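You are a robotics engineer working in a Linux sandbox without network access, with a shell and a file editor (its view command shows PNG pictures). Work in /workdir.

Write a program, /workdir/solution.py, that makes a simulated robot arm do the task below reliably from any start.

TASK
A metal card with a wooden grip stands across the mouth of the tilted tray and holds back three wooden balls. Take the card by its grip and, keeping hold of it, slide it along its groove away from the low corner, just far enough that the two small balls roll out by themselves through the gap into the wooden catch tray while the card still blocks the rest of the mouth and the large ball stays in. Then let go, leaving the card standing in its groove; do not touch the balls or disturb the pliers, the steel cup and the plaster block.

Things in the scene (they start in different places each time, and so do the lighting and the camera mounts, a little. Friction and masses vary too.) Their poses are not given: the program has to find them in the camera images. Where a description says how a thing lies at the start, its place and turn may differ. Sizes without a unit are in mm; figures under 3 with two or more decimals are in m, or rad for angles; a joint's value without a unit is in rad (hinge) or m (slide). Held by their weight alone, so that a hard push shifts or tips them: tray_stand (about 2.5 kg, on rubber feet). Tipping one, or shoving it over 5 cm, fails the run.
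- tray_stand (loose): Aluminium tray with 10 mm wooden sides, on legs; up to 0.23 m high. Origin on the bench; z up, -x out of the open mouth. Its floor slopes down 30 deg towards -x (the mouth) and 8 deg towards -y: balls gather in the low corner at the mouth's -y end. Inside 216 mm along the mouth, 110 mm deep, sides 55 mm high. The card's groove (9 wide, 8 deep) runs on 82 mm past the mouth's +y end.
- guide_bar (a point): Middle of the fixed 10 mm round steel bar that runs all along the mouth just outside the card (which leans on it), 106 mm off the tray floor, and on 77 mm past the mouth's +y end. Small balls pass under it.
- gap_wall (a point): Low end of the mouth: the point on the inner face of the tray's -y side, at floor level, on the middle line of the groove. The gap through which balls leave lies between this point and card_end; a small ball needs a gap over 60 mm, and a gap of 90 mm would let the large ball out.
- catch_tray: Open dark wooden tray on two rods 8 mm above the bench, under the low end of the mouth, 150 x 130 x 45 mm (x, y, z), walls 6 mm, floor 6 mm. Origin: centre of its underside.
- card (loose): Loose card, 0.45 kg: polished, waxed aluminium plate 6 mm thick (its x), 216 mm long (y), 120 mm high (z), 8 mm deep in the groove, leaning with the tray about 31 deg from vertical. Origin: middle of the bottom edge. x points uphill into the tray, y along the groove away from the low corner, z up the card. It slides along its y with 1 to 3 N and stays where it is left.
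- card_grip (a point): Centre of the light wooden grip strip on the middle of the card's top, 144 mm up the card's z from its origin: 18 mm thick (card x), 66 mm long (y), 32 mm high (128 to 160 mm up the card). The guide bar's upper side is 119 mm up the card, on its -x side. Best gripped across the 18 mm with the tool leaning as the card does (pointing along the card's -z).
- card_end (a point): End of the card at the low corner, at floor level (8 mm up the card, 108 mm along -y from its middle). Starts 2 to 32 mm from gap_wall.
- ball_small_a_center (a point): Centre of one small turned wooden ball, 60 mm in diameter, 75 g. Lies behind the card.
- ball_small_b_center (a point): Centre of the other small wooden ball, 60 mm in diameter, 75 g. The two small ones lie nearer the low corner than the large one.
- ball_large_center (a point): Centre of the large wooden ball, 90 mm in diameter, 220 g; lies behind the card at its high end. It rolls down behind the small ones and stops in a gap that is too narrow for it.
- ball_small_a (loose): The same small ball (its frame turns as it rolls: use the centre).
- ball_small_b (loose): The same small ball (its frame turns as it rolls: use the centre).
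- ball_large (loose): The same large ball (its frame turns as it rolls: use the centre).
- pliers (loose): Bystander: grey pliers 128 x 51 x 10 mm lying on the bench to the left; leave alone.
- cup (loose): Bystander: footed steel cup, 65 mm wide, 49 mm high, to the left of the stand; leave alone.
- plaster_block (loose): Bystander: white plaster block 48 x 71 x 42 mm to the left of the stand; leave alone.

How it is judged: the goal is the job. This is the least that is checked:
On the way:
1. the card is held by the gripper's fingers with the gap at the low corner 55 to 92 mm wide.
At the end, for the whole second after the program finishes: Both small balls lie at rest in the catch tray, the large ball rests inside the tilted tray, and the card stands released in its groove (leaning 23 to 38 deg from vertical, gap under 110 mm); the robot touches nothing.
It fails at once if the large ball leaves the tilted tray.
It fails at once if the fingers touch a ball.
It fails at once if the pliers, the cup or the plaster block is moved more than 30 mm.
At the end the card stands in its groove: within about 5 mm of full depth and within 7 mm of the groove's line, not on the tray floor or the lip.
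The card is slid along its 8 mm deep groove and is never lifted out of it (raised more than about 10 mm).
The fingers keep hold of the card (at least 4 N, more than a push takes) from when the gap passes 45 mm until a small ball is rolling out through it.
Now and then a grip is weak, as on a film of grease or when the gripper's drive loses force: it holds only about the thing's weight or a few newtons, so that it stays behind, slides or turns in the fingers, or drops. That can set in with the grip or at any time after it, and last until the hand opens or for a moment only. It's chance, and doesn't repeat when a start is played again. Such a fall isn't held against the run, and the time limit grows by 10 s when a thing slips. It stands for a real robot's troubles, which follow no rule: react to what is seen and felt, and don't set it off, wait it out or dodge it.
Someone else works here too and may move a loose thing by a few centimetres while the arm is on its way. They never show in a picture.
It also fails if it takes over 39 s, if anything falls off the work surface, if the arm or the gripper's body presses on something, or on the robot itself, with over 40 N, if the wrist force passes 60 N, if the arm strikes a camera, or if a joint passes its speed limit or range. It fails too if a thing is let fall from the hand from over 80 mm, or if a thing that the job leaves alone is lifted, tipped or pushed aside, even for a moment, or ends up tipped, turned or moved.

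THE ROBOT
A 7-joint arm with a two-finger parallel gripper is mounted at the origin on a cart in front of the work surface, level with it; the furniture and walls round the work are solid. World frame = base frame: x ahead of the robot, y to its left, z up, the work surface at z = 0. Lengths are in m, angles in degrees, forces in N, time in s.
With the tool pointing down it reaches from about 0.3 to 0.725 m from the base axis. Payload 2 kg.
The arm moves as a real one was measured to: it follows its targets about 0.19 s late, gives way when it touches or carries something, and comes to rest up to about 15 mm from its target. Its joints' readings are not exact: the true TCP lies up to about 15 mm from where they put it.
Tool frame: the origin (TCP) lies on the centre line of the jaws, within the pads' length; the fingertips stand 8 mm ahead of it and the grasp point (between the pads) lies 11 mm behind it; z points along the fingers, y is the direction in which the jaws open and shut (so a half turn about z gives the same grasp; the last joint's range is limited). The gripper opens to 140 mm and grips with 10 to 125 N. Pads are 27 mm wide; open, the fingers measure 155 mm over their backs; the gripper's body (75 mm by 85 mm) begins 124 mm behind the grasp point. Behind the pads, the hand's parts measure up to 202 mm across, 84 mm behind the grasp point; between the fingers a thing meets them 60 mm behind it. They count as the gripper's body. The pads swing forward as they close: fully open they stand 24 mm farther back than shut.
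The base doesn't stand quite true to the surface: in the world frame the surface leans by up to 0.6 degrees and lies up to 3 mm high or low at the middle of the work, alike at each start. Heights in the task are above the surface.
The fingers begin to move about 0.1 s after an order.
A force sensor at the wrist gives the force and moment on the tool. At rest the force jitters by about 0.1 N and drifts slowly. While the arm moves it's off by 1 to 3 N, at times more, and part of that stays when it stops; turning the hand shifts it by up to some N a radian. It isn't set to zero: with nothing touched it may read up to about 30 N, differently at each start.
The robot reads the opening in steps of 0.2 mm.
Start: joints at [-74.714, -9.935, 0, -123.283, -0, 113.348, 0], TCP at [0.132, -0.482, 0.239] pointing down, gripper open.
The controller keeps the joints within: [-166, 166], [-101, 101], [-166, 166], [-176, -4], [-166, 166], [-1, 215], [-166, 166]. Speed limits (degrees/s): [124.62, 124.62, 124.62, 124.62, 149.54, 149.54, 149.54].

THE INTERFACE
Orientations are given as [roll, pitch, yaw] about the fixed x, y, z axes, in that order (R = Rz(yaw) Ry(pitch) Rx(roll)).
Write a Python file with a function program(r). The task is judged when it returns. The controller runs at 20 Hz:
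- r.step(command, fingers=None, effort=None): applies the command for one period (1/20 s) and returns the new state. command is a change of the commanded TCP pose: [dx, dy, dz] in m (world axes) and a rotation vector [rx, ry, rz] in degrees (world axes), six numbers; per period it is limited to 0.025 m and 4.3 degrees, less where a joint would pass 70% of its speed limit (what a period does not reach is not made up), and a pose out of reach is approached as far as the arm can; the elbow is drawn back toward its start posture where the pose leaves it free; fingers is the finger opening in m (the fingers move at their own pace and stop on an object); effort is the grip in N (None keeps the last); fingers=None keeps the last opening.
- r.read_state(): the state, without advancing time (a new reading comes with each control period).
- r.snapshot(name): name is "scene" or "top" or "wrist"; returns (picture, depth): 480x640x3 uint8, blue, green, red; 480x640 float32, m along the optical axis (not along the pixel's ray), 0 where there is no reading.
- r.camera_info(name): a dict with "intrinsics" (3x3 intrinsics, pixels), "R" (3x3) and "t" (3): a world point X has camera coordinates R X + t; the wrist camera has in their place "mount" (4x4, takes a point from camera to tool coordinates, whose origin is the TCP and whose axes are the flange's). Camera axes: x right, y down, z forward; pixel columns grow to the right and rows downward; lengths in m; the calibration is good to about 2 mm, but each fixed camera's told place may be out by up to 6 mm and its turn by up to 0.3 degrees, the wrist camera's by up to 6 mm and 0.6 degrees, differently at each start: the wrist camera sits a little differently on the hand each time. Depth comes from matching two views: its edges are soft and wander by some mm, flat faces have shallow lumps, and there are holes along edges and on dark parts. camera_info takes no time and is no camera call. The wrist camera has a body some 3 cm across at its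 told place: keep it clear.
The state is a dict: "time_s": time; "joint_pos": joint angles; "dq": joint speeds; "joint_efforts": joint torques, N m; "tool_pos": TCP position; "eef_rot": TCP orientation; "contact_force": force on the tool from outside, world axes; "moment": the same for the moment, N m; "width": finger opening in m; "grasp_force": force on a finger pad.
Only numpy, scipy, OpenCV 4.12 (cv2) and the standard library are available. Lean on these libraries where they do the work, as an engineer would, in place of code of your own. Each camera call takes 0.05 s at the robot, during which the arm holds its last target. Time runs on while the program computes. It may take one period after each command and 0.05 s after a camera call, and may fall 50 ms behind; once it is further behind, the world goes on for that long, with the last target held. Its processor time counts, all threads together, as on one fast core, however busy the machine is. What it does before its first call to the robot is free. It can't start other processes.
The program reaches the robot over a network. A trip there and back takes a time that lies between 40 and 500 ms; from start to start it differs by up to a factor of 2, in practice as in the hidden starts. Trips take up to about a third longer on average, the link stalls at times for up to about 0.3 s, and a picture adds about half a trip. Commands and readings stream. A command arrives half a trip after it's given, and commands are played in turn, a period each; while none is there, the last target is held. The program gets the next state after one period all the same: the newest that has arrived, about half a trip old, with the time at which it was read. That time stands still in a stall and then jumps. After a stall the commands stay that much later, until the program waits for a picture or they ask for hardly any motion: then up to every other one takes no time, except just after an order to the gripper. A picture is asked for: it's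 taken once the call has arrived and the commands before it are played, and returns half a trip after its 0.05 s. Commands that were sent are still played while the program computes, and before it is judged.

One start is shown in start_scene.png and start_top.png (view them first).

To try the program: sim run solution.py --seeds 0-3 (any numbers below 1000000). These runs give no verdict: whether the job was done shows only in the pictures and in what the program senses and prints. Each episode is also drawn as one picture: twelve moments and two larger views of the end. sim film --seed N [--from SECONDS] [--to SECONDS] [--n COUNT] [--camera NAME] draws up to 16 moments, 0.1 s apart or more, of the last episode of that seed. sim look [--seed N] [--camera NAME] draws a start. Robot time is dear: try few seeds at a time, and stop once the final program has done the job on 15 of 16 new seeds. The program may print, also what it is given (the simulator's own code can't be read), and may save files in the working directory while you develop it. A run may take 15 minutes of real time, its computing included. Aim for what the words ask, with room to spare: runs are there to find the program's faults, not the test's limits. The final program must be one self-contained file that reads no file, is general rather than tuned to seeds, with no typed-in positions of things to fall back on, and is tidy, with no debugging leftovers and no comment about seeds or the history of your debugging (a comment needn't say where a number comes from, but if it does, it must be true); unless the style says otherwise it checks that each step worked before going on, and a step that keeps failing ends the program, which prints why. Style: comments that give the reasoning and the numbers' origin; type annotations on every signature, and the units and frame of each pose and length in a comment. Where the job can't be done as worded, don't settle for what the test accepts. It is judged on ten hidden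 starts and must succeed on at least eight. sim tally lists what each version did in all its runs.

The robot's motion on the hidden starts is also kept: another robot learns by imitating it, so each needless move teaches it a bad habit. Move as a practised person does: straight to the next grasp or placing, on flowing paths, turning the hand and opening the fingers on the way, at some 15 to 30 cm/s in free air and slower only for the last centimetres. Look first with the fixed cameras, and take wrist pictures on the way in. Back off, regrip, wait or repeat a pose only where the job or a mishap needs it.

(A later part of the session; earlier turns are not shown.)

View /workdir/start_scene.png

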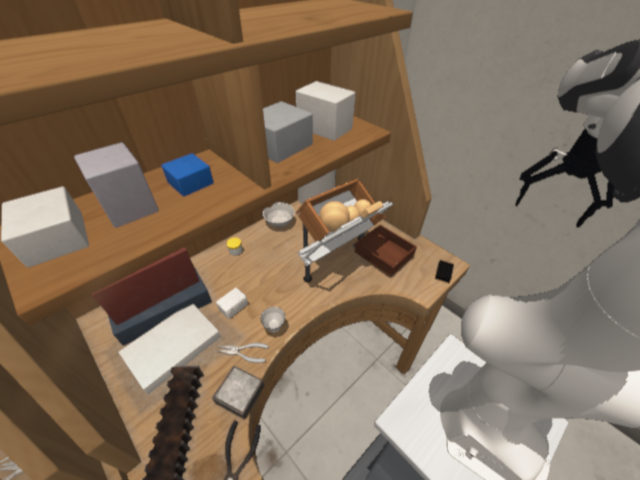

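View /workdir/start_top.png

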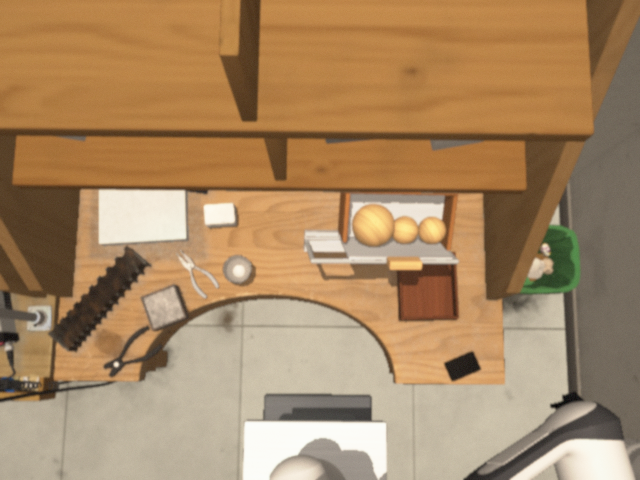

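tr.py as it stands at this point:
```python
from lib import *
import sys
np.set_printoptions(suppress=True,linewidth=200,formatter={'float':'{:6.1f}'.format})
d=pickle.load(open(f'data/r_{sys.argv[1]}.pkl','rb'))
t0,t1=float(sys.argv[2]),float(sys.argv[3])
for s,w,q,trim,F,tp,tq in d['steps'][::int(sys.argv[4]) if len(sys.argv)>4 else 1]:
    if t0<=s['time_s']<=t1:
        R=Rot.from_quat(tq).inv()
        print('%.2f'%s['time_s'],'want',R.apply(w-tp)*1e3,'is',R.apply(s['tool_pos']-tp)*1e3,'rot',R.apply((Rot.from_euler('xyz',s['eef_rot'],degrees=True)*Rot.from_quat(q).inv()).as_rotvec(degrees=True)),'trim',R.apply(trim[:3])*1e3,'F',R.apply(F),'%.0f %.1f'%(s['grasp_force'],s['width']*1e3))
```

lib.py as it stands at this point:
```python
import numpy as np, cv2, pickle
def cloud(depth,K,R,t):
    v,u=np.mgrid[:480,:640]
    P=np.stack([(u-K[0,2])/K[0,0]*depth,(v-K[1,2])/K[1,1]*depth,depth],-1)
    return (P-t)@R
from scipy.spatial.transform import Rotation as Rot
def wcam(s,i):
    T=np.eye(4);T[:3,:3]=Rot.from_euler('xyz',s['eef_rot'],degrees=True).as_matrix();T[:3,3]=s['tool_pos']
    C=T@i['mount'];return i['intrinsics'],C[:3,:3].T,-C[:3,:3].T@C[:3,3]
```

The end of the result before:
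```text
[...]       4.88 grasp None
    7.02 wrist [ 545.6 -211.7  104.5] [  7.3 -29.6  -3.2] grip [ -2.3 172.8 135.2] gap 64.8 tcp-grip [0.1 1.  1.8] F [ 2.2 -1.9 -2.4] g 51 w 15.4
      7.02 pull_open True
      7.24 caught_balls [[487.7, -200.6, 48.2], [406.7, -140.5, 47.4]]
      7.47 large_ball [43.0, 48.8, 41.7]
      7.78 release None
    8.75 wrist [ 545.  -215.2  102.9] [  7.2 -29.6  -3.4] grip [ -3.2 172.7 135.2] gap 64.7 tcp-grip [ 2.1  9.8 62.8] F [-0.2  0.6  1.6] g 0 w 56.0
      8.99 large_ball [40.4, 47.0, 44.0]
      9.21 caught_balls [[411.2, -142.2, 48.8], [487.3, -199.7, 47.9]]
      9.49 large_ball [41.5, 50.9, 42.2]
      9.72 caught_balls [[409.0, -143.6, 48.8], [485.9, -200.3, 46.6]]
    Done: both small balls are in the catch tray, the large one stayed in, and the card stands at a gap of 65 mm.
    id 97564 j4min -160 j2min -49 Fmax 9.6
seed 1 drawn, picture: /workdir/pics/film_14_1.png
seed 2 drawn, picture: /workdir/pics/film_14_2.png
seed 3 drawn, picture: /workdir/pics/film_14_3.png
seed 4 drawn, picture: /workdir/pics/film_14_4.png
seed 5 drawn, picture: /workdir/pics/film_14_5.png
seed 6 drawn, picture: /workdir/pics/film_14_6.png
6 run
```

View /workdir/pics/film_14_5.png

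```bash
cd /workdir; python3 tr.py 83669 4.2 11 2; echo; python3 tr.py 97564 2.5 7 2; python3 - <<'E'
from lib import *
d=pickle.load(open('data/r_83669.pkl','rb'))
W=[p for p in d['pics'] if p[0]=='wrist'];Sx=[p for p in d['pics'] if p[0]=='scene']
im,dp=W[3][1]
h=cv2.applyColorMap(np.clip((dp-0.1)/0.3*255,0,255).astype(np.uint8),cv2.COLORMAP_TURBO);h[dp==0]=0
d3=pickle.load(open('data/r_81678.pkl','rb'));S3=[p for p in d3['pics'] if p[0]=='scene']
z=lambda p:cv2.resize(p[1][0][170:290,290:450],None,fx=4,fy=4)
cv2.imwrite('pics/a.png',np.vstack([np.hstack([im,h,W[6][1][0]]),np.hstack([z(Sx[-1]),z(S3[1]),z(S3[2])])]))
E
```

View /workdir/pics/a.png

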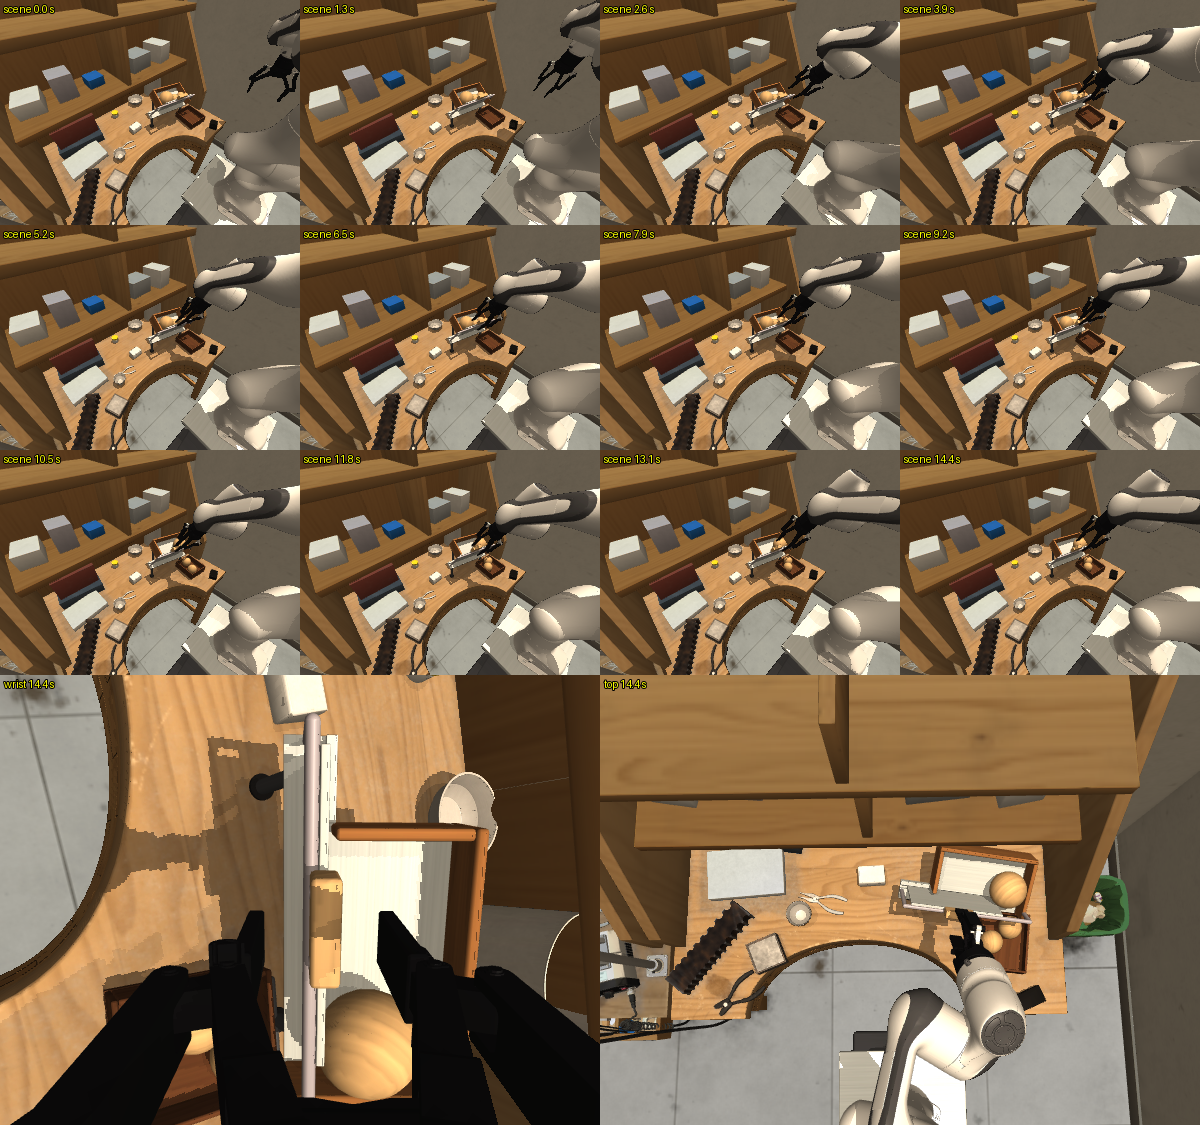

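```text
4.23 want [  -1.7  123.7  136.0] is [  -3.2  126.2  135.7] rot [   0.1   -0.6   -0.5] trim [   2.5   -3.3    2.0] F [  -0.7    0.1   -0.1] 0 46.1
4.33 want [  -1.5  123.8  136.0] is [  -3.6  124.8  136.3] rot [   0.0   -0.5   -0.5] trim [   2.6   -3.6    2.0] F [  -0.4    0.2    0.1] 0 23.2
4.43 want [  -1.5  124.1  136.0] is [  -2.7  123.8  136.9] rot [  -0.0   -0.6   -0.2] trim [   2.8   -3.6    1.7] F [   1.2    0.1   -0.6] 51 15.9
4.53 want [  -1.6  126.5  136.1] is [  -2.6  123.7  136.8] rot [   0.0   -0.6   -0.2] trim [   2.9   -3.6    1.6] F [   0.9    0.1   -1.1] 51 15.9
4.63 want [  -1.8  130.7  136.2] is [  -2.5  123.7  136.7] rot [   0.1   -0.6   -0.1] trim [   2.9   -3.6    1.6] F [  -1.1   -0.2    1.4] 21 17.2
4.73 want [  -2.0  136.4  136.4] is [  -2.4  123.9  136.7] rot [   0.0   -0.5   -0.2] trim [   2.8   -3.6    1.5] F [  -1.9   -1.1    0.5] 17 17.2
4.83 want [  -2.2  143.1  136.6] is [  -2.1  124.9  136.4] rot [  -0.1   -0.4   -0.2] trim [   2.6   -3.6    1.6] F [  -2.6   -1.8    0.9] 17 17.4
4.93 want [  -2.5  150.2  136.9] is [  -1.6  128.7  135.3] rot [  -0.0   -0.3   -0.2] trim [   2.3   -3.6    1.8] F [  -2.9   -1.4    1.3] 17 17.4
5.03 want [  -2.8  157.3  137.1] is [  -1.0  134.3  133.5] rot [   0.1   -0.1   -0.2] trim [   1.9   -3.6    2.1] F [  -2.4   -0.8    0.5] 17 17.4
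5.13 want [  -3.0  164.0  137.3] is [  -0.6  142.3  132.1] rot [   0.3   -0.1   -0.2] trim [   1.6   -3.7    2.7] F [  -0.8   -1.6    0.2] 17 17.4
5.23 want [  -3.2  169.7  137.5] is [  -0.4  149.8  132.1] rot [   0.4   -0.1   -0.3] trim [   1.2   -3.7    3.3] F [  -0.9   -1.5   -0.5] 16 17.4
5.33 want [  -3.4  174.0  137.7] is [  -0.4  157.0  133.2] rot [   0.4   -0.2   -0.5] trim [   0.8   -3.7    3.7] F [  -1.0   -0.8   -1.5] 14 17.4
5.43 want [  -3.5  176.3  137.7] is [  -0.6  163.3  135.1] rot [   0.4   -0.3   -0.6] trim [   0.4   -3.7    4.0] F [  -0.3   -1.0   -1.0] 11 17.4
5.53 want [  -3.5  176.6  137.8] is [   0.5  169.0  137.3] rot [   0.4   -0.5   -0.6] trim [   0.0   -3.8    4.0] F [  -0.3    0.1   -0.4] 0 1.0
5.63 want [  -3.5  176.6  137.8] is [  -0.7  173.4  138.0] rot [   0.3   -0.4   -0.5] trim [  -0.5   -3.8    3.9] F [  -1.1   -0.0    0.1] 0 0.0
5.88 want [  -5.9  176.5  136.6] is [  -8.0  174.7  135.3] rot [   0.2   -0.0   -0.4] trim [  -0.4   -3.8    4.1] F [  -0.9   -0.1    0.3] 0 0.0
5.97 want [  -5.9  176.5  136.6] is [  -8.6  173.9  135.2] rot [   0.2   -0.0   -0.5] trim [  -0.1   -3.7    4.2] F [  -0.6    0.3   -0.1] 0 0.0
6.08 want [  -5.9  176.5  136.6] is [  -8.3  173.5  135.4] rot [   0.1   -0.1   -0.5] trim [   0.1   -3.4    4.4] F [  -0.3   -0.2   -0.1] 0 22.4
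6.17 want [  -5.9  175.8  136.6] is [  -7.6  174.0  135.6] rot [   0.1   -0.1   -0.5] trim [   0.3   -3.1    4.5] F [   0.0   -0.4    0.2] 0 47.3
6.27 want [  -5.6  170.5  136.6] is [  -7.2  175.0  135.6] rot [   0.1   -0.1   -0.5] trim [   0.5   -3.0    4.6] F [  -0.4    0.3   -0.3] 0 56.0
6.38 want [  -5.0  161.2  136.5] is [  -6.9  175.6  135.8] rot [   0.2   -0.1   -0.4] trim [   0.7   -3.0    4.7] F [  -0.0    0.6   -0.1] 0 56.0
6.47 want [  -4.3  149.5  136.4] is [  -6.8  173.5  136.5] rot [   0.2   -0.1   -0.4] trim [   0.8   -3.0    4.8] F [   0.2    0.4   -0.6] 0 56.0
6.58 want [  -3.5  136.6  136.3] is [  -7.2  166.3  138.6] rot [   0.0   -0.2   -0.8] trim [   1.0   -3.0    4.6] F [   0.5    0.2   -0.3] 0 56.0
6.67 want [  -2.8  124.2  136.2] is [  -8.2  155.8  140.7] rot [  -0.2   -0.4   -1.4] trim [   1.4   -3.0    4.1] F [   0.9    0.7    0.5] 0 56.0
6.78 want [  -2.1  113.5  136.1] is [  -9.7  143.6  141.7] rot [  -0.2   -0.6   -1.5] trim [   2.0   -2.9    3.5] F [  -1.7   -0.5    0.5] 0 56.0
6.88 want [  -1.7  106.0  136.0] is [  -9.9  131.6  141.6] rot [  -0.2   -0.6   -1.4] trim [   2.5   -2.9    2.9] F [  -0.5    0.9   -0.6] 0 56.0
6.97 want [  -1.5  103.2  136.0] is [  -8.8  121.0  140.6] rot [  -0.0   -0.6   -1.1] trim [   3.1   -2.9    2.4] F [  -0.7   -0.2   -0.3] 0 56.0
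7.08 want [  -1.5  103.2  136.0] is [  -7.0  112.7  139.0] rot [   0.0   -0.4   -0.9] trim [   3.8   -2.8    2.0] F [  -0.6   -0.9    0.4] 0 56.0
7.17 want [  -1.5  103.2  136.0] is [  -5.3  107.8  137.2] rot [   0.0   -0.2   -0.8] trim [   4.3   -2.8    1.8] F [  -0.7   -0.5    0.9] 0 56.0
7.46 want [  -0.1  108.0  137.2] is [  -0.5  108.1  135.9] rot [   0.1    0.0   -0.4] trim [   4.4   -2.8    2.2] F [  -0.2   -0.2    0.2] 0 56.0
7.57 want [  -1.0  117.5  136.4] is [  -0.4  108.4  135.9] rot [  -0.0    0.0   -0.4] trim [   4.4   -2.8    2.3] F [  -0.4   -0.0    0.2] 0 56.0
7.67 want [  -1.5  122.6  136.0] is [  -0.3  108.7  135.8] rot [  -0.1   -0.0   -0.4] trim [   4.5   -2.8    2.5] F [  -0.9   -0.4    0.4] 0 56.0
7.77 want [  -1.5  122.6  136.0] is [   0.3  111.3  135.1] rot [   0.1    0.0   -0.1] trim [   4.4   -2.7    2.7] F [  -0.0   -0.1    0.2] 0 56.0
7.87 want [  -1.5  122.6  136.0] is [   1.2  115.8  134.0] rot [   0.3    0.1    0.3] trim [   4.2   -2.7    3.1] F [  -0.2   -0.5    0.0] 0 56.0
8.11 want [  -1.5  123.4  135.6] is [   2.0  122.1  133.0] rot [   0.4    0.2    0.4] trim [   3.6   -2.8    3.6] F [  -0.2   -0.6    0.1] 0 56.0
8.21 want [  -1.5  122.2  135.8] is [   1.7  122.1  133.5] rot [   0.4    0.2    0.4] trim [   3.1   -2.7    3.9] F [  -0.4   -0.6    0.5] 0 56.0
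8.31 want [  -1.5  121.0  136.0] is [   1.4  122.0  133.8] rot [   0.4    0.2    0.4] trim [   2.7   -2.7    4.2] F [  -0.3   -0.6    0.1] 0 37.8
8.40 want [  -1.5  120.8  136.0] is [   0.7  121.8  134.1] rot [   0.3    0.2    0.4] trim [   2.2   -2.6    5.0] F [  -4.0    1.3    9.9] 50 15.9
8.51 want [  -1.5  121.9  136.0] is [  -0.8  121.3  134.2] rot [   0.2    0.2    0.3] trim [   2.0   -2.6    5.1] F [  -0.1    0.6   -1.2] 50 15.9
8.61 want [  -1.7  125.2  135.9] is [  -0.7  121.3  134.2] rot [   0.2    0.2    0.3] trim [   1.9   -2.6    5.1] F [   0.3    0.2   -1.8] 49 15.9
8.71 want [  -1.8  130.1  135.8] is [  -0.7  121.3  134.2] rot [   0.2    0.2    0.3] trim [   1.8   -2.6    5.1] F [   0.0   -0.7   -1.6] 49 15.9
8.81 want [  -2.1  136.1  135.7] is [  -0.6  121.5  134.2] rot [   0.1    0.2    0.3] trim [   1.7   -2.6    5.2] F [  -0.2   -1.8   -1.2] 50 15.9
8.91 want [  -2.3  142.9  135.6] is [  -0.5  122.1  134.5] rot [  -0.0    0.2    0.3] trim [   1.5   -2.6    5.3] F [  -0.6   -3.3   -0.5] 50 15.9
9.01 want [  -2.6  150.1  135.4] is [  -0.5  124.7  134.9] rot [  -0.1    0.1    0.2] trim [   1.3   -2.6    5.5] F [  -0.9   -4.1    0.0] 50 15.9
9.10 want [  -2.8  157.1  135.3] is [  -0.3  129.8  135.1] rot [  -0.2    0.1    0.2] trim [   1.1   -2.6    5.7] F [  -1.5   -4.0    0.9] 50 15.9
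9.21 want [  -3.1  163.7  135.1] is [  -0.0  138.6  135.2] rot [  -0.1    0.0    0.3] trim [   0.8   -2.6    5.8] F [  -1.0   -3.3    0.0] 50 15.9
9.28 want [  -3.3  169.2  135.0] is [   0.2  145.0  135.3] rot [  -0.1    0.0    0.3] trim [   0.5   -2.6    5.8] F [  -0.7   -3.2    0.2] 50 15.9
9.28 want [  -3.4  173.3  134.9] is [   0.2  145.0  135.3] rot [  -0.1    0.0    0.3] trim [   0.5   -2.6    5.8] F [  -0.7   -3.2    0.2] 50 15.9
9.51 want [  -3.5  175.6  134.9] is [   0.3  161.0  135.6] rot [  -0.0   -0.1    0.3] trim [  -0.1   -2.6    5.7] F [   0.5   -2.7   -0.7] 50 15.9
9.61 want [  -3.5  175.9  134.9] is [   0.1  164.9  135.8] rot [  -0.0   -0.2    0.3] trim [  -0.4   -2.7    5.5] F [   1.4   -2.5   -0.6] 49 15.9
9.71 want [  -3.5  175.9  134.9] is [   0.1  167.4  135.9] rot [  -0.1   -0.3    0.3] trim [  -0.7   -2.7    5.3] F [   1.5   -2.2   -1.3] 49 15.9
9.81 want [  -3.5  175.9  134.9] is [  -0.0  169.0  136.0] rot [  -0.2   -0.4    0.3] trim [  -1.0   -2.7    5.0] F [   1.2   -2.2   -1.0] 49 15.9
9.91 want [  -3.5  175.9  134.9] is [  -0.1  169.7  136.1] rot [  -0.2   -0.4    0.3] trim [  -1.2   -2.7    4.8] F [   1.2   -2.3   -1.0] 49 15.9
10.01 want [  -3.5  175.9  134.9] is [  -0.1  169.9  136.1] rot [  -0.3   -0.4    0.3] trim [  -1.5   -2.4    4.5] F [   1.2   -2.9   -1.0] 50 15.9
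10.11 want [  -3.5  175.9  134.9] is [  -0.1  169.9  136.1] rot [  -0.3   -0.4    0.3] trim [  -1.8   -1.7    4.3] F [   1.4   -2.8   -0.6] 50 15.9
10.20 want [  -3.5  175.9  134.9] is [  -0.3  170.0  136.0] rot [  -0.4   -0.3    0.3] trim [  -2.1   -1.0    4.1] F [   1.5   -3.2   -0.0] 50 15.9
10.31 want [  -3.5  175.9  134.9] is [  -0.3  170.3  135.8] rot [  -0.4   -0.3    0.3] trim [  -2.4   -0.3    3.9] F [   2.1   -2.9   -0.9] 50 15.9
10.41 want [  -3.5  175.9  134.9] is [  -0.3  170.7  135.7] rot [  -0.5   -0.3    0.3] trim [  -2.6    0.4    3.8] F [   2.0   -3.2    0.0] 50 15.9
10.51 want [  -3.5  175.9  134.9] is [  -0.3  171.7  135.4] rot [  -0.4   -0.3    0.3] trim [  -2.8    1.0    3.7] F [   2.1   -2.5   -0.6] 50 15.9

2.97 want [  -4.5  100.3  184.5] is [  -7.6   97.9  188.4] rot [  -0.9   -2.4   -1.1] trim [   2.1   -0.9    3.1] F [   0.3   -0.5   -0.3] 0 56.0
3.08 want [  -3.9  106.1  174.8] is [  -7.8   97.6  187.9] rot [  -0.9   -2.7   -1.4] trim [   2.4   -0.9    3.1] F [   0.7   -0.7    0.5] 0 56.0
3.17 want [  -3.3  112.1  164.7] is [  -8.1   97.7  187.3] rot [  -0.8   -3.0   -1.7] trim [   2.8   -0.9    3.1] F [   0.8   -0.9    1.2] 0 56.0
3.27 want [  -2.7  117.7  155.0] is [  -9.0  100.9  183.8] rot [  -0.4   -3.1   -1.8] trim [   3.2   -0.9    3.2] F [  -0.1   -2.0    1.6] 0 56.0
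3.38 want [  -2.2  122.6  146.5] is [  -8.4  107.0  176.3] rot [   0.1   -3.1   -1.7] trim [   3.6   -1.0    3.1] F [  -0.1   -1.0    1.6] 0 56.0
3.48 want [  -1.8  126.3  140.1] is [  -6.8  114.8  165.5] rot [   0.3   -2.8   -1.5] trim [   4.1   -1.3    3.0] F [   0.3   -0.5    1.3] 0 56.0
3.57 want [  -1.5  128.4  136.5] is [  -5.9  122.0  155.1] rot [   0.3   -2.4   -1.2] trim [   4.5   -1.7    2.8] F [  -0.0   -1.3    0.0] 0 56.0
3.67 want [  -1.5  128.7  136.0] is [  -5.5  127.8  145.0] rot [   0.3   -1.8   -0.9] trim [   5.0   -2.2    2.5] F [  -0.6    0.3   -1.3] 0 56.0
3.95 want [  -8.6  127.7  132.5] is [ -11.3  126.7  133.1] rot [  -0.0   -0.6   -0.6] trim [   5.5   -2.3    2.5] F [   0.1   -0.1   -0.3] 0 56.0
4.04 want [  -5.4  128.9  134.1] is [ -10.4  125.7  133.6] rot [  -0.0   -0.5   -0.6] trim [   5.7   -2.3    2.6] F [   0.0   -0.6    0.2] 0 56.0
4.15 want [  -2.1  130.0  135.7] is [  -9.7  125.0  134.3] rot [  -0.0   -0.3   -0.6] trim [   5.6   -2.2    2.6] F [   0.0   -0.8    0.2] 0 56.0
4.24 want [  -1.5  130.2  136.0] is [  -8.3  126.2  134.7] rot [   0.0   -0.5   -0.5] trim [   5.6   -2.0    2.4] F [   0.0   -0.6    0.1] 0 56.0
4.53 want [  -1.8  129.1  136.0] is [  -2.9  132.0  136.4] rot [   0.1   -0.7   -0.3] trim [   5.8   -2.4    2.4] F [   0.1   -0.2    0.5] 0 56.0
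4.63 want [  -1.7  129.3  136.0] is [  -2.5  132.6  136.5] rot [   0.1   -0.6   -0.3] trim [   6.0   -2.8    2.4] F [  -0.1   -0.0    0.3] 0 56.0
4.72 want [  -1.5  129.5  136.0] is [  -2.8  131.9  136.6] rot [   0.1   -0.5   -0.3] trim [   6.0   -3.2    2.3] F [  -0.1    0.5   -0.1] 0 42.1
4.83 want [  -1.5  129.5  136.0] is [  -2.9  129.6  136.8] rot [  -0.0   -0.5   -0.4] trim [   6.6   -3.3    2.5] F [   6.9    4.8    4.6] 12 17.2
4.93 want [  -1.5  129.9  136.0] is [  -2.4  129.1  137.1] rot [   0.1   -0.5   -0.2] trim [   6.7   -3.3    2.5] F [  -0.4    0.9    0.6] 51 15.4
5.03 want [  -1.6  132.7  136.1] is [  -2.4  129.1  137.1] rot [   0.2   -0.5   -0.2] trim [   6.6   -3.3    2.5] F [  -1.2    0.6    1.4] 52 15.4
5.12 want [  -1.8  137.6  136.3] is [  -2.3  129.2  137.1] rot [   0.2   -0.5   -0.2] trim [   6.5   -3.3    2.5] F [  -1.7   -0.2    1.1] 52 15.4
5.22 want [  -2.1  144.0  136.6] is [  -2.0  129.2  137.1] rot [   0.1   -0.4   -0.2] trim [   6.4   -3.3    2.5] F [  -2.4   -1.5    1.2] 52 15.4
5.33 want [  -2.4  151.3  136.9] is [  -1.6  129.7  137.1] rot [  -0.2   -0.4   -0.2] trim [   6.1   -3.2    2.6] F [  -2.8   -2.8    2.4] 52 15.4
5.43 want [  -2.7  158.7  137.2] is [  -0.9  131.0  137.1] rot [  -0.3   -0.3   -0.3] trim [   5.7   -3.2    3.2] F [  -3.1   -4.1    6.3] 52 15.4
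5.53 want [  -3.0  165.6  137.4] is [  -0.2  134.6  137.2] rot [  -0.3   -0.2   -0.4] trim [   5.3   -3.3    3.8] F [  -2.8   -4.0    7.3] 52 15.4
5.62 want [  -3.3  171.4  137.7] is [   0.5  141.6  137.3] rot [  -0.1   -0.2   -0.4] trim [   4.8   -3.3    4.5] F [  -2.4   -3.6    5.9] 52 15.4
5.73 want [  -3.4  175.3  137.8] is [   0.6  150.9  137.5] rot [   0.1   -0.2   -0.4] trim [   4.1   -3.3    5.0] F [  -2.1   -2.7    4.1] 52 15.4
5.83 want [  -3.5  176.8  137.9] is [   0.4  159.1  137.7] rot [   0.2   -0.2   -0.3] trim [   3.5   -3.3    5.3] F [  -1.8   -2.6    2.3] 52 15.4
5.93 want [  -3.5  176.8  137.9] is [   0.1  165.8  137.9] rot [   0.3   -0.3   -0.2] trim [   3.0   -3.3    5.4] F [  -0.5   -1.7    1.1] 51 15.4
6.03 want [  -3.5  176.8  137.9] is [  -0.1  170.1  138.0] rot [   0.2   -0.5   -0.2] trim [   2.6   -3.3    5.3] F [  -0.2   -2.1   -0.5] 51 15.4
6.13 want [  -3.5  176.8  137.9] is [  -0.2  172.3  138.1] rot [   0.0   -0.6   -0.2] trim [   2.3   -3.3    5.2] F [   0.9   -1.9   -0.3] 51 15.4
6.23 want [  -3.5  176.8  137.9] is [  -0.2  172.4  138.1] rot [  -0.1   -0.6   -0.2] trim [   2.0   -3.4    5.0] F [   1.5   -1.4   -1.1] 51 15.4
6.33 want [  -3.5  176.8  137.9] is [  -0.2  172.5  138.2] rot [  -0.2   -0.5   -0.2] trim [   1.8   -3.1    4.7] F [   2.1   -1.0   -2.5] 51 15.4
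6.42 want [  -3.5  176.8  137.9] is [  -0.2  172.5  138.3] rot [  -0.1   -0.6   -0.2] trim [   1.7   -2.7    4.2] F [   2.6   -1.4   -4.2] 51 15.4
6.53 want [  -3.5  176.8  137.9] is [  -0.2  172.8  138.3] rot [  -0.1   -0.6   -0.2] trim [   1.5   -2.2    3.7] F [   2.1   -1.7   -3.8] 51 15.4
6.63 want [  -3.5  176.8  137.9] is [  -0.2  173.4  138.3] rot [  -0.1   -0.6   -0.2] trim [   1.3   -1.7    3.4] F [   2.1   -1.9   -2.7] 51 15.4
6.72 want [  -3.5  176.8  137.9] is [  -0.1  173.4  138.3] rot [  -0.1   -0.7   -0.2] trim [   1.1   -1.4    3.1] F [   2.1   -1.9   -2.5] 51 15.4
6.83 want [  -3.5  176.8  137.9] is [  -0.1  173.5  138.3] rot [  -0.1   -0.7   -0.2] trim [   0.9   -0.9    2.7] F [   2.2   -1.9   -2.4] 51 15.4
```

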